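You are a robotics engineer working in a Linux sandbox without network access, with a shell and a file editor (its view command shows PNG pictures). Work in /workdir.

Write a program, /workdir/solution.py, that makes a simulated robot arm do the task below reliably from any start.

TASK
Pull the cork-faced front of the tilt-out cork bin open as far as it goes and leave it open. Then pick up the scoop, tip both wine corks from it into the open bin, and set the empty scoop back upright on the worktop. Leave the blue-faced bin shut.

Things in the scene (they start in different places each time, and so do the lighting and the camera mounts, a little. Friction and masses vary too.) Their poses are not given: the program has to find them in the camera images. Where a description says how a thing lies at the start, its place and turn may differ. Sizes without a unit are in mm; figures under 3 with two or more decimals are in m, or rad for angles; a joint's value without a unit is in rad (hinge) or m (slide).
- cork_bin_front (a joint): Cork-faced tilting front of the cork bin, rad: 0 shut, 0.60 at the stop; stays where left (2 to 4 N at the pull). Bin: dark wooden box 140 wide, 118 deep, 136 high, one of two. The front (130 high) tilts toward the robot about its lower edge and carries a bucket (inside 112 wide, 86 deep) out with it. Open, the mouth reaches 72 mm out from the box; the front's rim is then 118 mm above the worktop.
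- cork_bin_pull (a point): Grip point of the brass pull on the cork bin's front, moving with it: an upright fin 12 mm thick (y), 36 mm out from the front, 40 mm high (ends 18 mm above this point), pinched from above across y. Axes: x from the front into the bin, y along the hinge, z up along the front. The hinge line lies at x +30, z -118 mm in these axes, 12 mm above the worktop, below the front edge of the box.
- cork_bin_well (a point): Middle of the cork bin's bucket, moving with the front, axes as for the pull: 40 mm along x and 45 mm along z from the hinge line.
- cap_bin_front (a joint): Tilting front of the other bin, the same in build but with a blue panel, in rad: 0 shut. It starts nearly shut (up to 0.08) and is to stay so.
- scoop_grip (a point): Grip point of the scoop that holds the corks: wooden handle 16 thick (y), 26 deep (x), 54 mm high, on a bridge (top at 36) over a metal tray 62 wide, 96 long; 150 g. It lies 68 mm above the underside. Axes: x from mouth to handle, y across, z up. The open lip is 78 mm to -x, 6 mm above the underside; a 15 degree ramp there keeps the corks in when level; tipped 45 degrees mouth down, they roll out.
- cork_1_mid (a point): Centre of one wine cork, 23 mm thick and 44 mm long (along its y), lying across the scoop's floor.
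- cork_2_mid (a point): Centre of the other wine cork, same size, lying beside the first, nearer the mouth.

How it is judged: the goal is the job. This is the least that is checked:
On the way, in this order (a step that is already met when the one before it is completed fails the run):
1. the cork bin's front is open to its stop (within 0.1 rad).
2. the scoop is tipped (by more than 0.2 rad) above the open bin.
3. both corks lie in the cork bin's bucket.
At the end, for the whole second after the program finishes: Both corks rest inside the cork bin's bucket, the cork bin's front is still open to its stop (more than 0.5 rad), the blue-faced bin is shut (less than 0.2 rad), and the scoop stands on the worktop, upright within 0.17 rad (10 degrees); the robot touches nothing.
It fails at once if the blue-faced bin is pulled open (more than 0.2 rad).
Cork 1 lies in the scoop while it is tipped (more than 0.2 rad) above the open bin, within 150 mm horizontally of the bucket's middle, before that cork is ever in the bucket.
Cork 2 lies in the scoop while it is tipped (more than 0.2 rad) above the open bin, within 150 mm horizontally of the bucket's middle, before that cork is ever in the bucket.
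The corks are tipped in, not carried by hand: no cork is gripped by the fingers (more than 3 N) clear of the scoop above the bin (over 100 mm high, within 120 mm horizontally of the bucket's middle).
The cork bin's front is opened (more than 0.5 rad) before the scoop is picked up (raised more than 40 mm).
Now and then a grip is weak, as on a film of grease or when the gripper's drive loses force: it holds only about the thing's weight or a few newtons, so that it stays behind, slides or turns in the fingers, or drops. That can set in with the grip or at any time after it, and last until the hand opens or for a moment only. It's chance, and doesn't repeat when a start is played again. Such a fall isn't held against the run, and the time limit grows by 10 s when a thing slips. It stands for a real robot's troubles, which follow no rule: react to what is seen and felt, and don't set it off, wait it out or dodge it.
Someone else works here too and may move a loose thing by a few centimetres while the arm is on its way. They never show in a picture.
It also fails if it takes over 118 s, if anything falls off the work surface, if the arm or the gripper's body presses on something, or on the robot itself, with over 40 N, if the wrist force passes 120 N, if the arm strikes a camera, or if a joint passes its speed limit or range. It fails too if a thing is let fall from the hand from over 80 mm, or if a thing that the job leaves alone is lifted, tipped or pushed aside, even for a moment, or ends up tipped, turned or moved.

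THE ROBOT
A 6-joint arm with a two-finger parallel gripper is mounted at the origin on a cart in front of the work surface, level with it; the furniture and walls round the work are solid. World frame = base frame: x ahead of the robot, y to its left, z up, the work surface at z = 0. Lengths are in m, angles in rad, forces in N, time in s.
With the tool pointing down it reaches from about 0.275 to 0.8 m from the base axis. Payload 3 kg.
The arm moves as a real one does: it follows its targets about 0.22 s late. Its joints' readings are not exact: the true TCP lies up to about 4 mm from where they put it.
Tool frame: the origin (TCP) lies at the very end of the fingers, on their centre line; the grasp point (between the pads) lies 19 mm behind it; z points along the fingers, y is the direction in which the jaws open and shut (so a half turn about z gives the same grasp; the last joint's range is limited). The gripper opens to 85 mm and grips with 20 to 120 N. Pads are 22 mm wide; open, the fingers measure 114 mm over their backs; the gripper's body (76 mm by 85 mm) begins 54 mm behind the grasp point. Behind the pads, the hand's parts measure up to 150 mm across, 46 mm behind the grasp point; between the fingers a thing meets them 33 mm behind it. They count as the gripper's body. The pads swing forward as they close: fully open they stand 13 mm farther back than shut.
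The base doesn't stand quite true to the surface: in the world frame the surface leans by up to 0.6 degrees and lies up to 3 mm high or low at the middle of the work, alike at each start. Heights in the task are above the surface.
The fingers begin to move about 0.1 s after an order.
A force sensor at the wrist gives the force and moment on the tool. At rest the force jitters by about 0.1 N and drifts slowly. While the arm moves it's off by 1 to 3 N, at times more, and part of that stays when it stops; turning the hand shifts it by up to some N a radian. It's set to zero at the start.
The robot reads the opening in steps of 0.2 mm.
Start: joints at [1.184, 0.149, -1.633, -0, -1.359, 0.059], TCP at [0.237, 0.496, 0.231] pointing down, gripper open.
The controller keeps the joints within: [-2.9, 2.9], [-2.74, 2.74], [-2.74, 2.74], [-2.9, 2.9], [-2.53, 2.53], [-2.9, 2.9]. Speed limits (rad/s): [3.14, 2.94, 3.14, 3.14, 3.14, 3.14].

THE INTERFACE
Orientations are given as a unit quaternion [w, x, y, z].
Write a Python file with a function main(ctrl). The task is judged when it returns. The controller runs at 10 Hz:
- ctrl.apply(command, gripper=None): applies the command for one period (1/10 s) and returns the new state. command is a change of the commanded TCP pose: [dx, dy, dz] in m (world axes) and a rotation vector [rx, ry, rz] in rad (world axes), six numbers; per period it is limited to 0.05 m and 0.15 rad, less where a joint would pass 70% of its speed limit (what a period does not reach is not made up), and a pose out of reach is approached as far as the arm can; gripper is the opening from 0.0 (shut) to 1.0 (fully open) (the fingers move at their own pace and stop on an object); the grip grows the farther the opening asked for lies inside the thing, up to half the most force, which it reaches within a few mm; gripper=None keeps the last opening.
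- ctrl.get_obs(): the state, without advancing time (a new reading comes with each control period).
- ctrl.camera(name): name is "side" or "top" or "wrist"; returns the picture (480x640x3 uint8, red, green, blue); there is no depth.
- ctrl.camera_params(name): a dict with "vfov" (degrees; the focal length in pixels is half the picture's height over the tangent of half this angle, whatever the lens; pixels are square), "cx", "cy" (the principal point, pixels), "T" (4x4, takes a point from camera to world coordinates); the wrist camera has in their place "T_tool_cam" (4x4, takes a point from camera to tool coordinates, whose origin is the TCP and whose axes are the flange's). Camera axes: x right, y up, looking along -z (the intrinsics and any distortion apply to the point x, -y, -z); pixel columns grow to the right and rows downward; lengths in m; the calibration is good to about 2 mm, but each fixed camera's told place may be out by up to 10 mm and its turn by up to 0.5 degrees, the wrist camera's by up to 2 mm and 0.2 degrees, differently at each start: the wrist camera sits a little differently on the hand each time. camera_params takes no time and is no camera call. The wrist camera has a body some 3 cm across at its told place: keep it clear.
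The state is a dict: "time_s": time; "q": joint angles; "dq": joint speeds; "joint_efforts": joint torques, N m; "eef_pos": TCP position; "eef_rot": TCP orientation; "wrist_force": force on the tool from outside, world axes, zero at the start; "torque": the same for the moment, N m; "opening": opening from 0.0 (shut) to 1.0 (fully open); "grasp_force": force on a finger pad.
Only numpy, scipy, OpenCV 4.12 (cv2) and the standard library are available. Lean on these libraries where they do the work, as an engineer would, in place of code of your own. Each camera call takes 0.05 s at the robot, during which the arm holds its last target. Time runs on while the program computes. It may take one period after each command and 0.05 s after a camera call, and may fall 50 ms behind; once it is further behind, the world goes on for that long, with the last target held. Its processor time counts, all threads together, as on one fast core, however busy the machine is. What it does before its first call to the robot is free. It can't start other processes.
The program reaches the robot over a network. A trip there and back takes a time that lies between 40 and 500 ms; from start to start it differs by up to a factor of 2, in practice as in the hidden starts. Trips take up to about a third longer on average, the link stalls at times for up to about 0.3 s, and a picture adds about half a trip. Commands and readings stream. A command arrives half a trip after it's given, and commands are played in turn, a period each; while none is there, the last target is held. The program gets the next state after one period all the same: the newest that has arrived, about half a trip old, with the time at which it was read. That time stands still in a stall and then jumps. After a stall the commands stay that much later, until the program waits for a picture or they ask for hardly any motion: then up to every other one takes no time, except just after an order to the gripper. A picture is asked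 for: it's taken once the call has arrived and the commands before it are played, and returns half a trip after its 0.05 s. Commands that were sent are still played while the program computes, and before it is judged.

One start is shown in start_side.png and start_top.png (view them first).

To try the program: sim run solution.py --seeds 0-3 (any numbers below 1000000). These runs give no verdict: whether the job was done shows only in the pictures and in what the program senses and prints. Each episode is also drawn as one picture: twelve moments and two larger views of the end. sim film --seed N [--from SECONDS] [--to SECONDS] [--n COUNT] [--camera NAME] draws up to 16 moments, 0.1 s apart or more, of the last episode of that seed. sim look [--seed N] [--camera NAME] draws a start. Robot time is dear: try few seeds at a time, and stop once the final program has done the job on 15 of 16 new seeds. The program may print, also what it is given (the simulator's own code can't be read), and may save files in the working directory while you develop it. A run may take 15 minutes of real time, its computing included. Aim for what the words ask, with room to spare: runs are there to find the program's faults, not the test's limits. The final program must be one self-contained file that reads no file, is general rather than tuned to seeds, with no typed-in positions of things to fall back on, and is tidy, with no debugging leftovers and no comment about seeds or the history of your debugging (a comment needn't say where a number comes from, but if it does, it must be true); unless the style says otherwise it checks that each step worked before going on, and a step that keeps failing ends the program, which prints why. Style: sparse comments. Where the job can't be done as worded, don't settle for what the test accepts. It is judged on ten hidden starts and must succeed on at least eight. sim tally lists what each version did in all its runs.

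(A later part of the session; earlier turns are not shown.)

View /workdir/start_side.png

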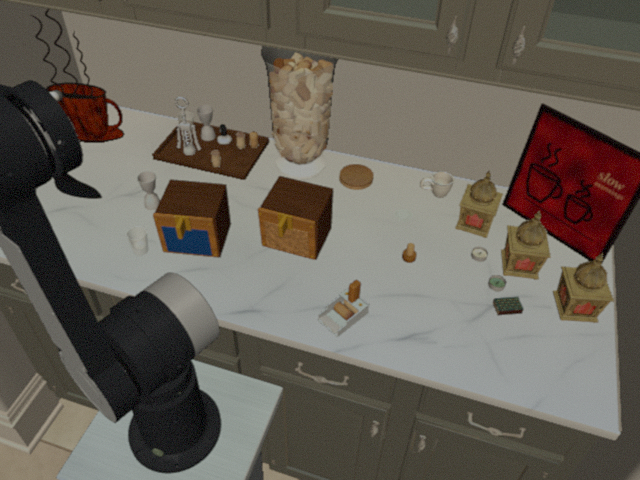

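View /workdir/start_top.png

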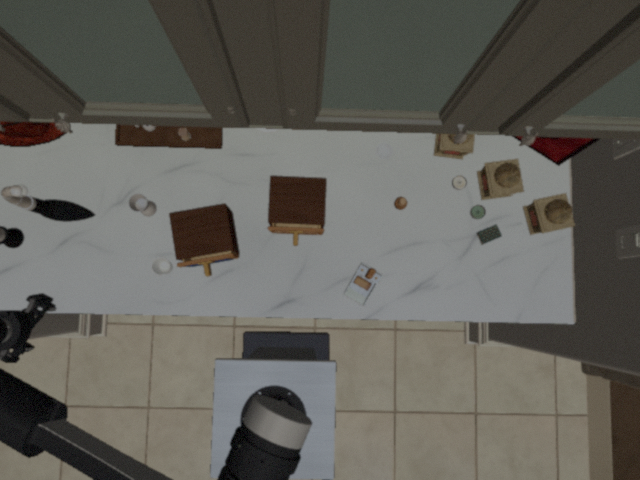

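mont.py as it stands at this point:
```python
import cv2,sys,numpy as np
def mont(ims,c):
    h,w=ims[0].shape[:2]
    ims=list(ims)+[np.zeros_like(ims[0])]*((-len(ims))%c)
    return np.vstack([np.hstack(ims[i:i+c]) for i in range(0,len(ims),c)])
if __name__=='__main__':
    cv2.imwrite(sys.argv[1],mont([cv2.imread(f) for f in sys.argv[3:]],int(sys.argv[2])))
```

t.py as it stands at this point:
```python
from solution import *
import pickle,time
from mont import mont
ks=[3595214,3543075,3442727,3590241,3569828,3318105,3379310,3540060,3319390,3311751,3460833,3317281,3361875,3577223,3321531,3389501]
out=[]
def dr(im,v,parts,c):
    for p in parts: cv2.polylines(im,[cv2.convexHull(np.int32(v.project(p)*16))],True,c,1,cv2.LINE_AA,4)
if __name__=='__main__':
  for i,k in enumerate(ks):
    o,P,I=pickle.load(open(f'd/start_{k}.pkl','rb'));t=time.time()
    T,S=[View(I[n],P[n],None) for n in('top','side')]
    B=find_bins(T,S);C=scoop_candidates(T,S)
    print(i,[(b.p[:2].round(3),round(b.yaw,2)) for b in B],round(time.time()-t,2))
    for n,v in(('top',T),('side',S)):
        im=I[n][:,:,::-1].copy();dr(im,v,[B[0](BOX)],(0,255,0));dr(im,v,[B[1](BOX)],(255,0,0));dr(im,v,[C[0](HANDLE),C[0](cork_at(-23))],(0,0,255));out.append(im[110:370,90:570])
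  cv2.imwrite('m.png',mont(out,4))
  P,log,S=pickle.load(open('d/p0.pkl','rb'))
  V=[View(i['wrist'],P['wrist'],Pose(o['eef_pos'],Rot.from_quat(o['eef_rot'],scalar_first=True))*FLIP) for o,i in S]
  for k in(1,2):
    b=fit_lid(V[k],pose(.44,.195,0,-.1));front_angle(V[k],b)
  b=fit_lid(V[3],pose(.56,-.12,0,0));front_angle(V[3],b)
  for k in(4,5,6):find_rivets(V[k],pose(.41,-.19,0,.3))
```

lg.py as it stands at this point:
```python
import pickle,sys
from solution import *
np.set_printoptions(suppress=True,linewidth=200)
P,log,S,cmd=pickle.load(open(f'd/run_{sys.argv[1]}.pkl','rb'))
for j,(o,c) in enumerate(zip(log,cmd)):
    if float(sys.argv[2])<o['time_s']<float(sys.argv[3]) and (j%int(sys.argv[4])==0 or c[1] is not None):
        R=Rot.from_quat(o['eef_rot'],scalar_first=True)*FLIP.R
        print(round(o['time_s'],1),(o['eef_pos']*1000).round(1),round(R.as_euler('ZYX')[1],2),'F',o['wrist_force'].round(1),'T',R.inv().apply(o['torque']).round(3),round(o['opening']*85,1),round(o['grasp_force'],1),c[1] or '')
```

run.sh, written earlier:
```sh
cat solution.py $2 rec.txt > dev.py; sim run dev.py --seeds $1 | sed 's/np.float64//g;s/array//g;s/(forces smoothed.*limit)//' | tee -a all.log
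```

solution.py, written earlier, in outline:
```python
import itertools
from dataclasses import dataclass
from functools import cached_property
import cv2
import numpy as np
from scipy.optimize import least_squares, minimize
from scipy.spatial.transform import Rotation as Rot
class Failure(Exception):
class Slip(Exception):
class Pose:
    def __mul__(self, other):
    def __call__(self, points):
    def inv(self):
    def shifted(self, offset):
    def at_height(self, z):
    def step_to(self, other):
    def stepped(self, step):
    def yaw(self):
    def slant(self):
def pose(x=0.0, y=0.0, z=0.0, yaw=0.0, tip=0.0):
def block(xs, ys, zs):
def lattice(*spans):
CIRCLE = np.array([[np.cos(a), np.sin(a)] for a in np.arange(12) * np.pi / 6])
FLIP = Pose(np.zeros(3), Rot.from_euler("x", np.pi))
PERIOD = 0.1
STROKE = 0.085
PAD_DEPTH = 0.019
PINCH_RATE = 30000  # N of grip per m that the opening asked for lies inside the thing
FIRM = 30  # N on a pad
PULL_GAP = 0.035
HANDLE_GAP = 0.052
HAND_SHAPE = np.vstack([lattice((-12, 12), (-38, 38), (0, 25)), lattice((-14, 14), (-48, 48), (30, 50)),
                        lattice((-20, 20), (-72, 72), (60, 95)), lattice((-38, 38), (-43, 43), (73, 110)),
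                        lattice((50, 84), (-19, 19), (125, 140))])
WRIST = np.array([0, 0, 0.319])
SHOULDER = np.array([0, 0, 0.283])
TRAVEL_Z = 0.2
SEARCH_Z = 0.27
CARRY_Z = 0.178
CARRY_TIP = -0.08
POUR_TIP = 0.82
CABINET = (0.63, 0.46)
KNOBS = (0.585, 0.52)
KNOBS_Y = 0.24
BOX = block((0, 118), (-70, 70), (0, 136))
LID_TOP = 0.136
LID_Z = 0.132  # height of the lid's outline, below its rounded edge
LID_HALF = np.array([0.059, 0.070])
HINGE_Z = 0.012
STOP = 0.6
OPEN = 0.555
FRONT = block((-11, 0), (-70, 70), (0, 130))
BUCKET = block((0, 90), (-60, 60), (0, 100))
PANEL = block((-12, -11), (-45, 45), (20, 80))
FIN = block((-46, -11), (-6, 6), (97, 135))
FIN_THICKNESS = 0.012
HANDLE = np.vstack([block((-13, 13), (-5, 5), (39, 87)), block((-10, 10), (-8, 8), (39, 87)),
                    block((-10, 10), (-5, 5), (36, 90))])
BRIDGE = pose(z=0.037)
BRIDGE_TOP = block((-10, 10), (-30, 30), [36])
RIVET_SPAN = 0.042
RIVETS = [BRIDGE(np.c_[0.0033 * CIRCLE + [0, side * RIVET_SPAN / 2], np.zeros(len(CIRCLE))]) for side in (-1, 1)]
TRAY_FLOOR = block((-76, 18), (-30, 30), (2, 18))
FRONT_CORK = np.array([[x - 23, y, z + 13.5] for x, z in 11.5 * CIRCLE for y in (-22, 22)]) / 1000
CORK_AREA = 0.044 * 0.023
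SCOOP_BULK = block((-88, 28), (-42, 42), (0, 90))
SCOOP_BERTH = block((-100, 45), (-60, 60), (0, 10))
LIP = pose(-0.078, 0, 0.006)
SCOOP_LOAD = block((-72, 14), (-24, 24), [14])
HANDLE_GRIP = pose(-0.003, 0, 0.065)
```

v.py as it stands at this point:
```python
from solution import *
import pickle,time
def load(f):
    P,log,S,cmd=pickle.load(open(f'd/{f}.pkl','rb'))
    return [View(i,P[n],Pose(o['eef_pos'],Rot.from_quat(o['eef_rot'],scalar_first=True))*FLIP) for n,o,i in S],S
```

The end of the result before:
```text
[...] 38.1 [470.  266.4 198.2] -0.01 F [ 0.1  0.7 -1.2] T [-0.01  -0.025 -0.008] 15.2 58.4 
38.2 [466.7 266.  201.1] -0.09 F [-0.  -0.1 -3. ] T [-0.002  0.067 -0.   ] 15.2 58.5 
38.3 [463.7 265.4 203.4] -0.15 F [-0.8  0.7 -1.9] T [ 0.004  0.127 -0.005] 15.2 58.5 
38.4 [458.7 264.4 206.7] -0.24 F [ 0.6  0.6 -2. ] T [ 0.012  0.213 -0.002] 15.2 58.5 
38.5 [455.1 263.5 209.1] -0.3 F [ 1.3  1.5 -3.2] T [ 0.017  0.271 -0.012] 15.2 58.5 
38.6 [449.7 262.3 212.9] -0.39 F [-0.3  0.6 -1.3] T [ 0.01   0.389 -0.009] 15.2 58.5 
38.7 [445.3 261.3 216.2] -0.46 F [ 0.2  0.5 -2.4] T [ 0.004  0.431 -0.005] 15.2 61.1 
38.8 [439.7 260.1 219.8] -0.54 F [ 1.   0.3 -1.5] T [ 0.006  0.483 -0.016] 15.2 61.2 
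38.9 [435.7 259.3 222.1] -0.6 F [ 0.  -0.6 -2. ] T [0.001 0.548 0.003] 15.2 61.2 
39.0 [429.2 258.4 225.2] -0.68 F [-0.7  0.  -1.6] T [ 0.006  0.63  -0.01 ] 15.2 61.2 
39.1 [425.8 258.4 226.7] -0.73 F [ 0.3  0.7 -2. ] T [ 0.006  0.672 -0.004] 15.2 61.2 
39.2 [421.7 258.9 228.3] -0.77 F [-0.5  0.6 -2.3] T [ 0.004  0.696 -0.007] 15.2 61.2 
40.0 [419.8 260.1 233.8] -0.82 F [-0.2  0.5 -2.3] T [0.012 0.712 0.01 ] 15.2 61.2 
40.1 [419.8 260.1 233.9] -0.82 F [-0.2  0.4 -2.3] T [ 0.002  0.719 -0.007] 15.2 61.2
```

```bash
cd /workdir; f=$(sim film --seed 8 --from 38.1 --to 39.2 --n 12 --camera side | grep -o '/workdir.*png'); python3 -c "
from mont import *
i=cv2.imread('$f');print(i.shape);h,w=i.shape[0]//3,i.shape[1]//4
T=[i[r*h:(r+1)*h,c*w:(c+1)*w] for r in range(3) for c in range(4)]
cv2.imwrite('m.png',mont([cv2.resize(t[:int(h*.6),:int(w*.45)],(480,480),interpolation=cv2.INTER_CUBIC) for t in T],4))"
```

View /workdir/m.png

```text
(675, 1200, 3)
```

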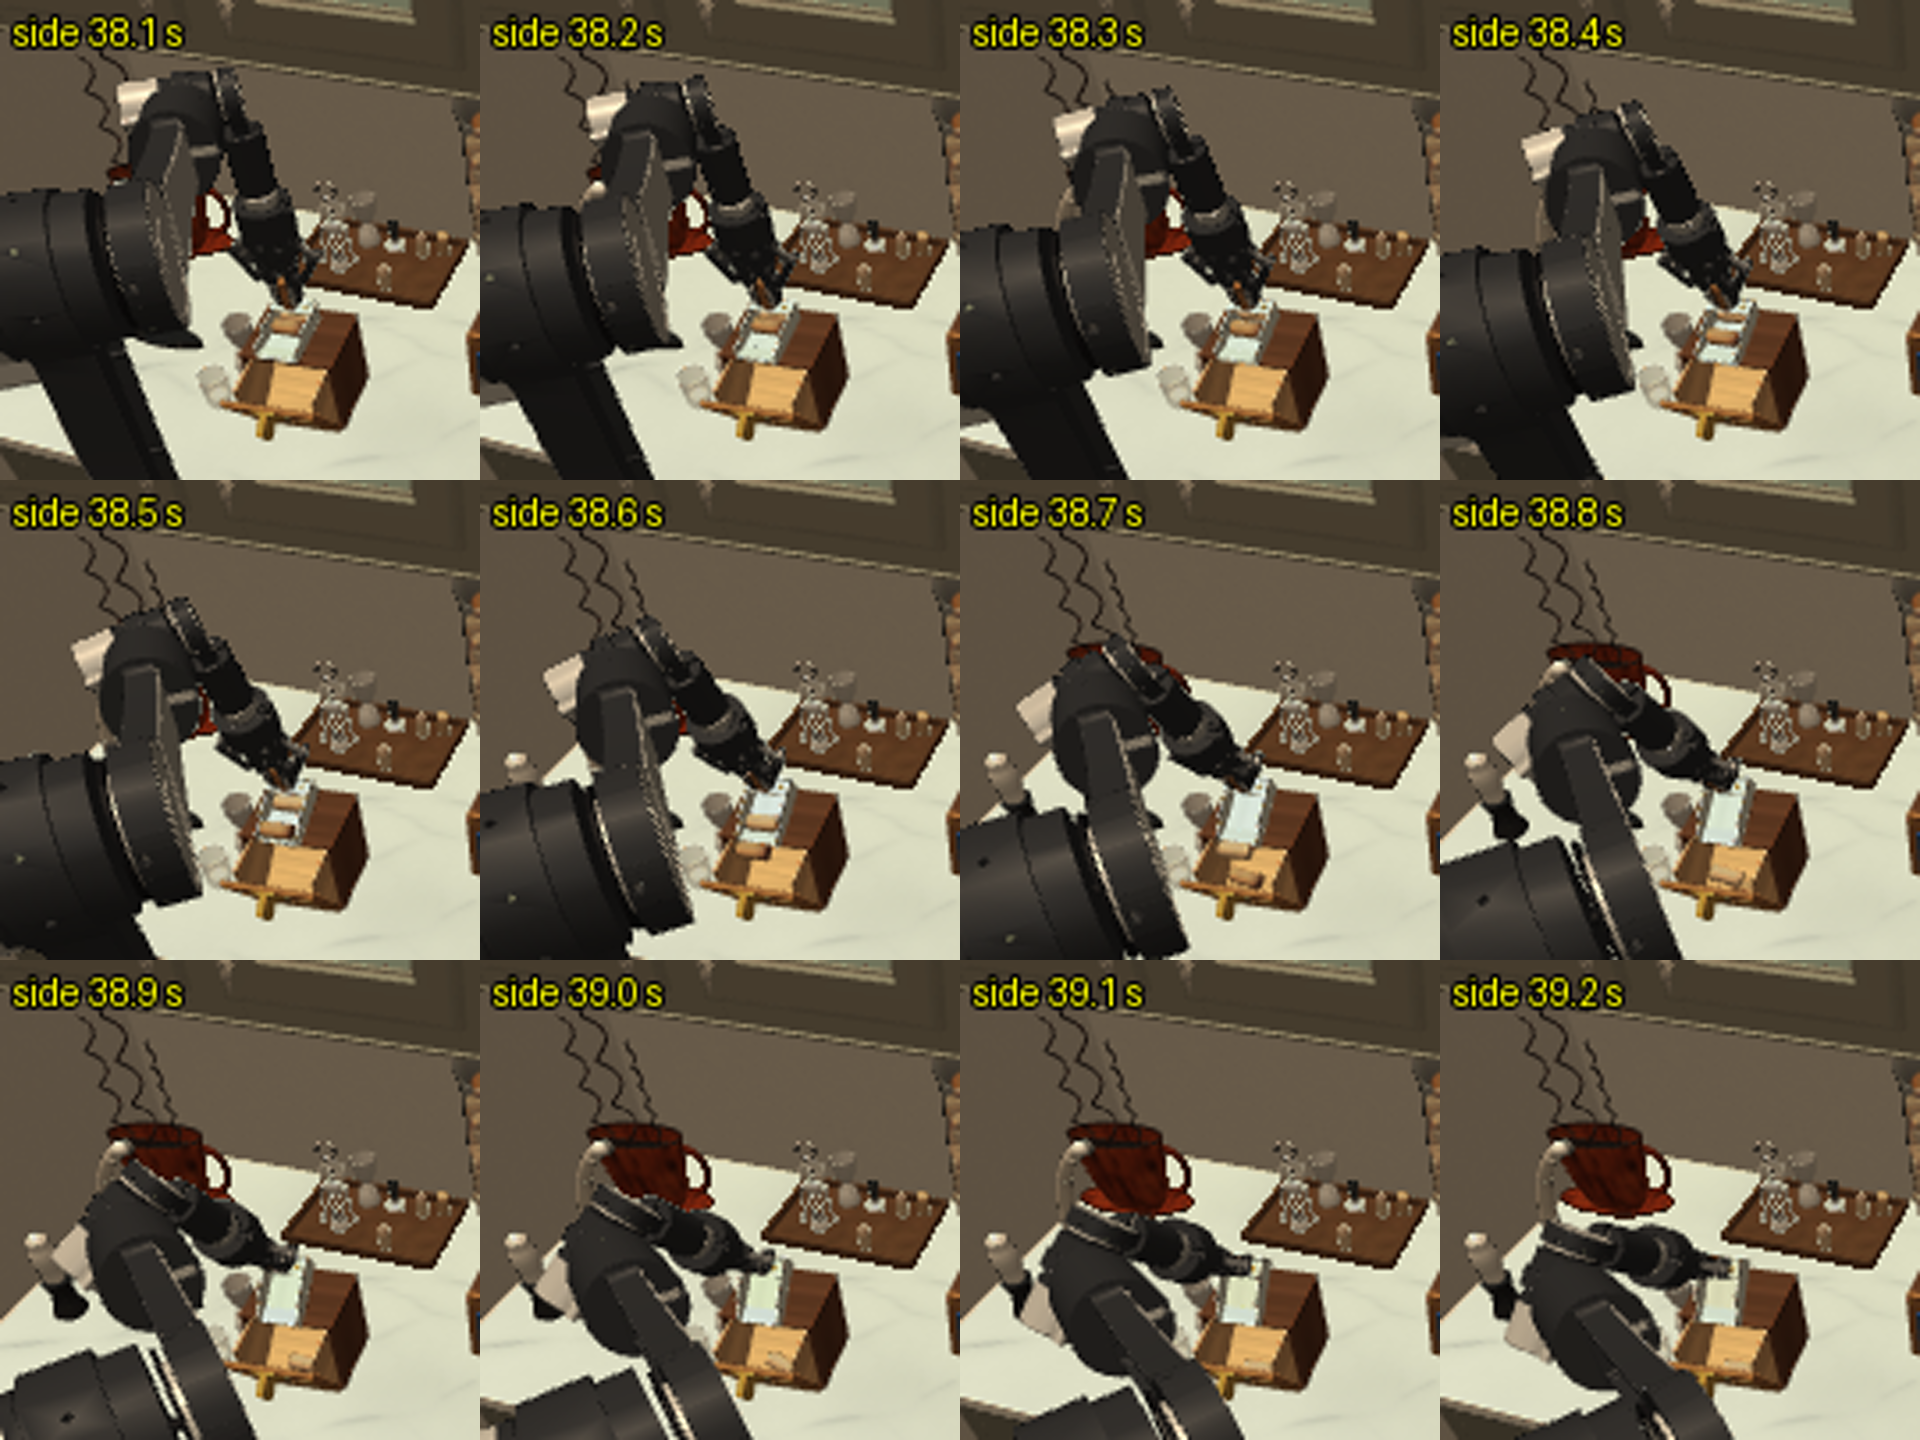

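```bash
cd /workdir; sed -i '/print("DBG/d' solution.py; grep -c DBG solution.py; python3 -m py_compile solution.py && sim run solution.py --seeds 100-107 | sed 's/(forces smoothed.*limit)//' | tee final.log
```

```text
0
seed 100: ran (53.46 s, 0.13 s of it while the program computed)
  peaks : {'wrist_N': 28.23, 'joint_speed': 0.45}
  printed:
    2.4 corks' worth shows in the bucket
    Done: the bin is open, both corks are in it and the scoop is back on the worktop.
seed 101: ran (50.73 s, 0.12 s of it while the program computed)
  peaks : {'wrist_N': 30.04, 'joint_speed': 0.35}
  printed:
    2.3 corks' worth shows in the bucket
    Done: the bin is open, both corks are in it and the scoop is back on the worktop.
seed 102: ran (57.73 s, 0.12 s of it while the program computed)
  peaks : {'wrist_N': 37.36, 'joint_speed': 0.47}
  printed:
    2.2 corks' worth shows in the bucket
    Done: the bin is open, both corks are in it and the scoop is back on the worktop.
seed 103: ran (51.5 s, 0.3 s of it while the program computed)
  peaks : {'wrist_N': 36.65, 'joint_speed': 0.27}
  printed:
    2.0 corks' worth shows in the bucket
    Done: the bin is open, both corks are in it and the scoop is back on the worktop.
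seed 104: ran (48.34 s, 0.12 s of it while the program computed)
  peaks : {'wrist_N': 46.68, 'joint_speed': 0.36}
  printed:
    Stopped: the cork bin's front stays at 0.53 rad.
seed 105: ran (52.17 s, 0.12 s of it while the program computed)
  peaks : {'wrist_N': 43.95, 'joint_speed': 0.47}
  printed:
    2.5 corks' worth shows in the bucket
    Done: the bin is open, both corks are in it and the scoop is back on the worktop.
seed 106: ran (53.09 s, 0.65 s of it while the program computed)
  peaks : {'wrist_N': 54.02, 'joint_speed': 0.28}
  printed:
    1.7 corks' worth shows in the bucket
    Done: the bin is open, both corks are in it and the scoop is back on the worktop.
seed 107: ran (76.58 s, 0.64 s of it while the program computed)
  peaks : {'wrist_N': 36.93, 'joint_speed': 0.45}
  printed:
    2.3 corks' worth shows in the bucket
    Done: the bin is open, both corks are in it and the scoop is back on the worktop.
seed 100 drawn, picture: /workdir/pics/film_58_100.png
seed 101 drawn, picture: /workdir/pics/film_58_101.png
seed 102 drawn, picture: /workdir/pics/film_58_102.png
seed 103 drawn, picture: /workdir/pics/film_58_103.png
seed 104 drawn, picture: /workdir/pics/film_58_104.png
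seed 105 drawn, picture: /workdir/pics/film_58_105.png
seed 106 drawn, picture: /workdir/pics/film_58_106.png
seed 107 drawn, picture: /workdir/pics/film_58_107.png
8 run
```

```bash
cd /workdir; sed -i 's/cat solution.py/cat dbg.py/' run.sh; sed -i 's/from solution/from dbg/' v.py t.py; sh run.sh 104,106,107 | grep -v -e "rivets -" -e cands
```

View /workdir/pics/film_58_107.png

```text
seed 104: ran (48.34 s, 0.12 s of it while the program computed)
  peaks : {'wrist_N': 46.68, 'joint_speed': 0.36}
  printed:
    REC 3308092
    DBG bins [(0.9), (0.88)] [0.   0.94]
    DBG lid [ 0.506   0.2096  0.1358 -0.1275] 0.9896551724137931
    DBG front 0.9 [ 0.0256 -0.0011]
    DBG pinch 0.0117 0.012 12.0 [-10.8 -11.6  21.7]
    DBG front 0.84 [ 0.5299 -0.0007]
    DBG pinch 0.0116 0.012 15.5 [-17.4 -12.6  24.3]
    DBG front 0.83 [ 0.5383 -0.001 ]
    DBG pinch 0.0115 0.0118 17.9 [-18.  -13.1  23.6]
    DBG front 0.85 [ 0.5307 -0.0006]
    DBG pinch 0.0114 0.0118 20.4 [-18.5 -13.5  25.8]
    DBG front 0.84 [ 0.5306 -0.0012]
    Stopped: the cork bin's front stays at 0.53 rad.
seed 106: ran (68.09 s, 0.88 s of it while the program computed)
  peaks : {'wrist_N': 52.8, 'joint_speed': 0.28}
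  printed:
    REC 3220530
    DBG bins [(0.86), (0.89)] [0.   0.81]
    DBG lid [ 0.6069 -0.1122  0.1323 -0.0107] 1.0
    DBG front 0.86 [-0.0032 -0.0008]
    DBG pinch 0.0117 0.012 10.6 [-0.1 -0.2  0.6]
    DBG front 0.86 [ 0.5946 -0.0006]
    DBG rivets 0.86 [ 0.4133 -0.2877 -0.0009] [-0.26  0.    0.  ]
    DBG spot [0. 0. 0.] 0.036
    DBG rivets 0.93 [ 0.4133 -0.2876 -0.    ] [-0.26  0.    0.  ]
    DBG held 0.76 [-0.0009 -0.0005 -0.0219 -0.0212]
    DBG touch 0.071 -0.5
    DBG touch 0.0703 2.7
    the grip is weak; taking the scoop again
    DBG rivets 0.87 [ 0.4136 -0.2878 -0.0009] [-0.26  0.    0.  ]
    DBG rivets 0.94 [ 4.136e-01 -2.878e-01 -2.000e-04] [-0.25  0.    0.  ]
    DBG held 0.87 [-0.0002 -0.0005 -0.0009 -0.022 ]
    DBG held 0.89 [-0.0001 -0.0004 -0.0005 -0.0229]
    DBG spot [0. 0. 0.] 0.036
    DBG held 0.85 [-0.0004 -0.0006 -0.0014 -0.0183]
    DBG touch 0.0469 0.3
    DBG touch 0.0465 32.9
    DBG rivets 0.89 [ 0.4135 -0.2881 -0.0006] [-0.25  0.    0.  ]
    DBG empty 0.0
    DBG front 0.85 [ 5.951e-01 -3.000e-04]
    DBG final 0.5950629758834838 2.01
    2.0 corks' worth shows in the bucket
    Done: the bin is open, both corks are in it and the scoop is back on the worktop.
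seed 107: ran (79.17 s, 0.64 s of it while the program computed)
  peaks : {'wrist_N': 34.16, 'joint_speed': 0.45}
  printed:
    REC 3301041
    DBG bins [(0.86), (0.87), (0.86)] [0.86 0.  ]
    DBG lid [0.6001 0.1592 0.1337 0.0826] 0.8411214953271028
    DBG front 0.9 [ 0.0622 -0.001 ]
    DBG pinch 0.0117 0.012 10.5 [-0.6 -4.7  2.7]
    DBG front 0.86 [ 0.5948 -0.0007]
    DBG rivets 0.14 [ 0.5172 -0.2523  0.1642] [-1.13 -1.1  -0.  ]
    DBG rivets 0.89 [ 0.4562 -0.2735 -0.0016] [0.11 0.   0.  ]
    DBG spot [-0.015 -0.015  0.   ] 0.012
    DBG rivets 0.9 [ 0.4564 -0.2735 -0.0028] [0.11 0.   0.  ]
    DBG rescue 0.07 1.5707963267948966 0.0 0.02147295240354191 0.0
    DBG touch 0.0552 -0.1
    DBG touch 0.0536 -0.0
    DBG touch 0.0524 -0.1
    DBG touch 0.0507 -0.3
    DBG touch 0.0495 -0.4
    DBG touch 0.0489 13.1
    DBG rivets 0.94 [ 0.4411 -0.2886 -0.0017] [0.11 0.   0.  ]
    DBG empty 0.301
    DBG rivets 0.94 [ 0.441  -0.2885 -0.0018] [0.11 0.   0.  ]
    DBG held 0.95 [-0.0004 -0.0008 -0.0004 -0.0129]
    DBG held 0.94 [-0.0004 -0.0007 -0.0001 -0.0189]
    DBG spot [0. 0. 0.] 0.012
    DBG held 0.96 [-0.0004 -0.0008 -0.0004 -0.0195]
    DBG touch 0.0458 -0.1
    DBG touch 0.0451 13.3
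    DBG rivets 0.9 [ 0.4415 -0.2892 -0.002 ] [0.11 0.   0.  ]
    DBG empty 0.0
    DBG front 0.86 [ 0.5945 -0.0007]
    DBG final 0.5945419049262999 2.03
    2.0 corks' worth shows in the bucket
    Done: the bin is open, both corks are in it and the scoop is back on the worktop.
seed 104 drawn, picture: /workdir/pics/film_61_104.png
seed 106 drawn, picture: /workdir/pics/film_61_106.png
seed 107 drawn, picture: /workdir/pics/film_61_107.png
3 run
```

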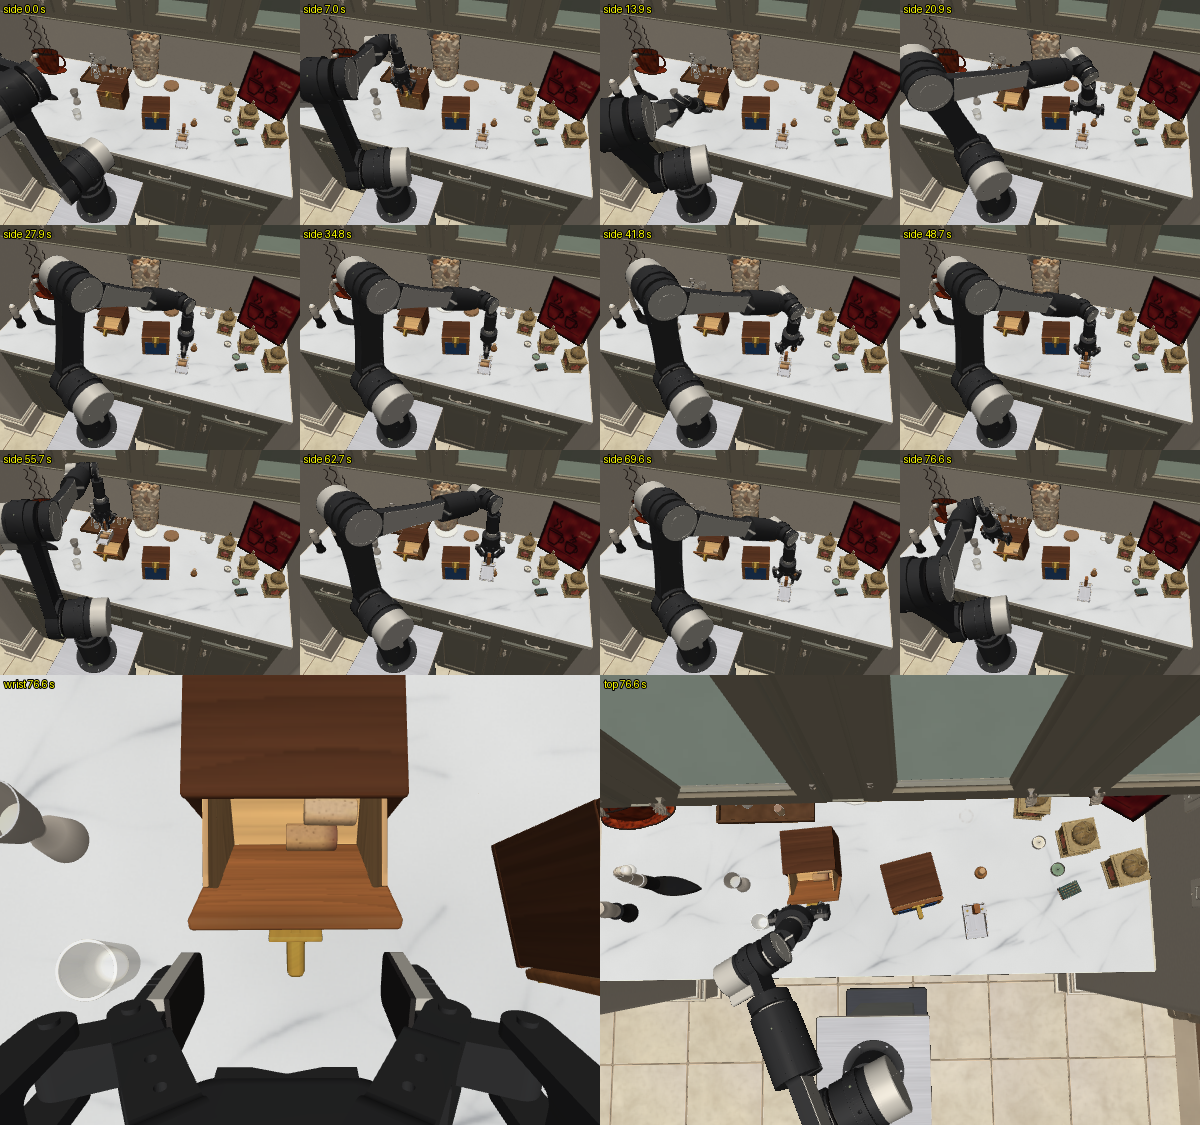

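```bash
cd /workdir; python3 -c "
from v import *
from t import dr
from mont import mont
V,S=load('run_3308092');b=fit_lid(V[2],find_bins(V[0],V[1])[0]);out=[]
for j,a in((2,.025),(3,.6),(5,.53)):
    im=cv2.convertScaleAbs(S[j][2][:,:,::-1],alpha=1.3);f=front_of(b,a);dr(im,V[j],[b(block((0,118),(-70,70),[132])),f(FIN),f(FRONT)],(0,255,0));out.append(im)
V,S=load('run_3301041');out+=[S[0][2][:,:,::-1],np.uint8(np.dstack([V[0].sat,V[0].rich,V[0].warm])*255)]
V,S=load('run_3220530');out+=[S[-3][2][:,:,::-1]]
cv2.imwrite('m.png',mont(out,3))
P,log,S,c=pickle.load(open('d/run_3220530.pkl','rb'));print([(round(o['time_s'],1),int(np.linalg.norm(o['wrist_force']))) for o in log if np.linalg.norm(o['wrist_force'])>28])
"; python3 lg.py 3308092 7 16 2
```

View /workdir/m.png

```text
DBG bins [np.float64(0.9), np.float64(0.88)] [0.   0.94]
DBG lid [ 0.506   0.2096  0.1358 -0.1275] 0.9896551724137931
[(11.0, 30), (11.0, 31), (11.2, 34), (11.3, 36), (11.4, 35), (11.5, 33), (11.6, 33), (11.7, 34), (11.8, 34), (11.9, 34), (12.0, 35), (12.1, 35), (12.2, 36), (12.3, 37), (12.4, 37), (12.5, 39), (12.6, 39), (12.7, 41), (12.8, 41), (12.9, 42), (13.0, 44), (13.1, 45), (13.2, 45), (13.3, 48), (13.4, 49), (13.5, 51), (13.6, 51), (13.7, 48), (13.8, 52), (13.9, 50), (14.0, 39), (14.1, 37), (14.2, 35), (14.3, 35), (14.4, 36), (59.7, 32), (59.8, 34), (59.9, 35), (60.0, 36), (60.1, 36), (60.2, 36), (60.3, 36)]
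7.1 [410.3 222.  158.6] -0.02 F [-1.2 -0.8  0.4] T [-0.013  0.039  0.008] 35.1 0.0 
7.2 [412.4 223.3 151.5] -0.03 F [-0.4  0.2 -0.1] T [-0.002  0.025 -0.009] 35.1 0.0 
7.5 [411.2 222.4 138.2] -0.03 F [0.  0.  0.3] T [-0.004  0.025 -0.003] 35.1 0.0 
7.7 [411.2 222.2 126.9] -0.03 F [-0.1 -0.5 -0. ] T [ 0.006  0.011 -0.007] 35.1 0.0 
7.9 [411.2 222.1 118.9] -0.03 F [0.1 0.3 0.2] T [-0.002  0.026  0.011] 35.1 0.0 
8.1 [411.3 222.2 116. ] -0.03 F [-0.  -0.4  0.2] T [ 0.005  0.016 -0.004] 35.1 0.0 
8.1 [411.3 222.2 115.8] -0.03 F [-0.1 -0.2  0.2] T [-0.002  0.025 -0.002] 35.1 0.0 0.1376470588235294
8.3 [411.4 222.2 115.6] -0.03 F [-0.2 -0.3  0.2] T [0.006 0.02  0.007] 35.1 0.0 
8.4 [411.3 222.2 115.5] -0.03 F [-0.  -0.2  0.1] T [-0.006  0.019  0.006] 35.1 0.0 
8.6 [411.3 222.2 115.4] -0.03 F [-0.  -0.2  0. ] T [-0.012  0.025 -0.003] 30.2 0.0 
8.8 [411.3 221.4 115.3] -0.03 F [-11.3 -12.6  21.2] T [-2.259  1.536  0.108] 12.0 11.9 
9.1 [411.3 221.4 115.3] -0.03 F [-10.8 -11.6  21.7] T [-2.029  1.525  0.113] 12.0 12.0 
9.3 [411.3 221.4 115.3] -0.03 F [-10.7 -11.5  21.8] T [-2.039  1.529  0.116] 12.0 12.0 
9.4 [411.3 221.4 115.3] -0.03 F [-10.8 -11.5  21.6] T [-2.035  1.506  0.134] 12.0 12.0 
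9.6 [411.3 221.4 115.3] -0.03 F [-10.8 -11.6  21.7] T [-2.024  1.519  0.125] 12.0 12.0 
9.8 [411.4 221.3 113.6] -0.03 F [-7.7  5.5 31.4] T [1.026 1.404 0.318] 12.0 16.5 
10.1 [409.  221.6 112.3] -0.07 F [-8.1  7.9 28.1] T [1.506 1.347 0.33 ] 12.0 17.3 
10.2 [405.2 222.  110.5] -0.11 F [-7.4  8.8 25.8] T [1.611 1.157 0.326] 12.0 17.0 
10.5 [401.1 222.5 108.3] -0.15 F [-6.2  8.8 23. ] T [1.715 1.004 0.321] 12.0 16.9 
10.6 [398.  222.9 106.5] -0.18 F [-6.7  9.6 20.5] T [1.794 0.894 0.309] 12.0 16.7 
10.8 [393.5 223.5 103.6] -0.23 F [-6.7  9.6 17. ] T [1.927 0.706 0.291] 12.0 16.5 
11.0 [390.4 223.9 101.4] -0.27 F [-5.4 10.  15.5] T [2.027 0.561 0.261] 12.0 16.2 
11.2 [386.4 224.4  98.3] -0.32 F [-3.3 10.2 11.7] T [2.175 0.341 0.248] 12.0 15.7 
11.4 [382.9 224.8  95.4] -0.36 F [-1.  11.4  8. ] T [2.318 0.07  0.218] 12.0 15.1 
11.6 [379.7 225.2  92.4] -0.4 F [ 1.7 11.7  4.7] T [ 2.482 -0.226  0.209] 12.0 14.4 
11.8 [376.2 225.7  89. ] -0.45 F [ 6.3 12.7 -0.9] T [ 2.686 -0.544  0.153] 12.0 13.4 
12.1 [373.  226.1  85.6] -0.49 F [10.6 13.6 -5.4] T [ 2.883 -0.805  0.126] 12.0 12.4 
12.2 [370.3 226.4  82.4] -0.53 F [ 17.   15.3 -10.3] T [ 3.12  -1.096  0.1  ] 12.0 11.5 
12.5 [367.7 226.9  79.5] -0.58 F [18.8  5.6  2.9] T [ 1.745 -2.411  0.154] 12.0 12.0 
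12.6 [367.3 227.1  79.1] -0.61 F [20.4 -3.8 14.7] T [ 0.205 -3.958  0.161] 12.0 13.4 0.411764705882353
12.8 [366.3 227.2  78.5] -0.62 F [19.9 -2.5 11.7] T [ 0.356 -3.591  0.14 ] 12.0 12.1 
13.0 [366.2 227.2  78.3] -0.63 F [19.9 -2.6 10.9] T [ 0.319 -3.497  0.14 ] 12.0 12.0 
13.2 [363.8 226.2  76. ] -0.62 F [-0.2  0.1 -0. ] T [-0.005  0.384 -0.008] 32.6 0.0 
13.5 [362.4 227.2  76. ] -0.62 F [-0.1 -0.1 -0. ] T [0.005 0.39  0.001] 35.1 0.0 
13.7 [361.9 227.7  76.1] -0.62 F [-0.   0.   0.1] T [-0.003  0.385 -0.004] 35.1 0.0 
13.8 [361.7 227.6  76.1] -0.62 F [-0.1 -0.   0. ] T [ 0.     0.401 -0.004] 35.1 0.0 
14.1 [362. 228.  77.] -0.63 F [ 0.2 -0.1  0.2] T [0.01  0.372 0.013] 35.1 0.0 
14.3 [361.3 228.5  80.4] -0.63 F [0.  0.3 0.1] T [0.002 0.391 0.007] 35.1 0.0 
14.3 [358.5 228.8  84.1] -0.63 F [-0.3  0.   0.1] T [-0.008  0.387  0.008] 35.1 0.0 0.823529411764706
14.5 [353.7 229.7  91.3] -0.63 F [0.8 0.3 0.3] T [-0.005  0.397 -0.003] 35.1 0.0 
14.6 [343.4 231.5 106.2] -0.63 F [-0.6  0.6  1.5] T [ 0.001  0.389 -0.003] 35.1 0.0 
14.8 [335.1 231.4 116.1] -0.63 F [0.  0.2 0.3] T [0.009 0.39  0.002] 40.9 0.0 
15.1 [332.3 228.5 136. ] -0.62 F [-0.7  0.4 -0.6] T [0.025 0.409 0.022] 69.5 0.0 
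15.2 [333.  231.7 168.2] -0.59 F [-0.7 -0.5 -0.3] T [0.028 0.391 0.009] 70.0 0.0 
15.4 [342.  232.1 195.7] -0.46 F [-0.   0.8  1.3] T [0.009 0.266 0.003] 70.0 0.0 
15.7 [348.2 231.4 203.2] -0.38 F [0.4 0.3 0.4] T [0.002 0.221 0.002] 70.0 0.0 
15.8 [350.8 230.7 204.4] -0.36 F [-0.6 -0.2 -0.2] T [0.003 0.224 0.003] 70.0 0.0
```

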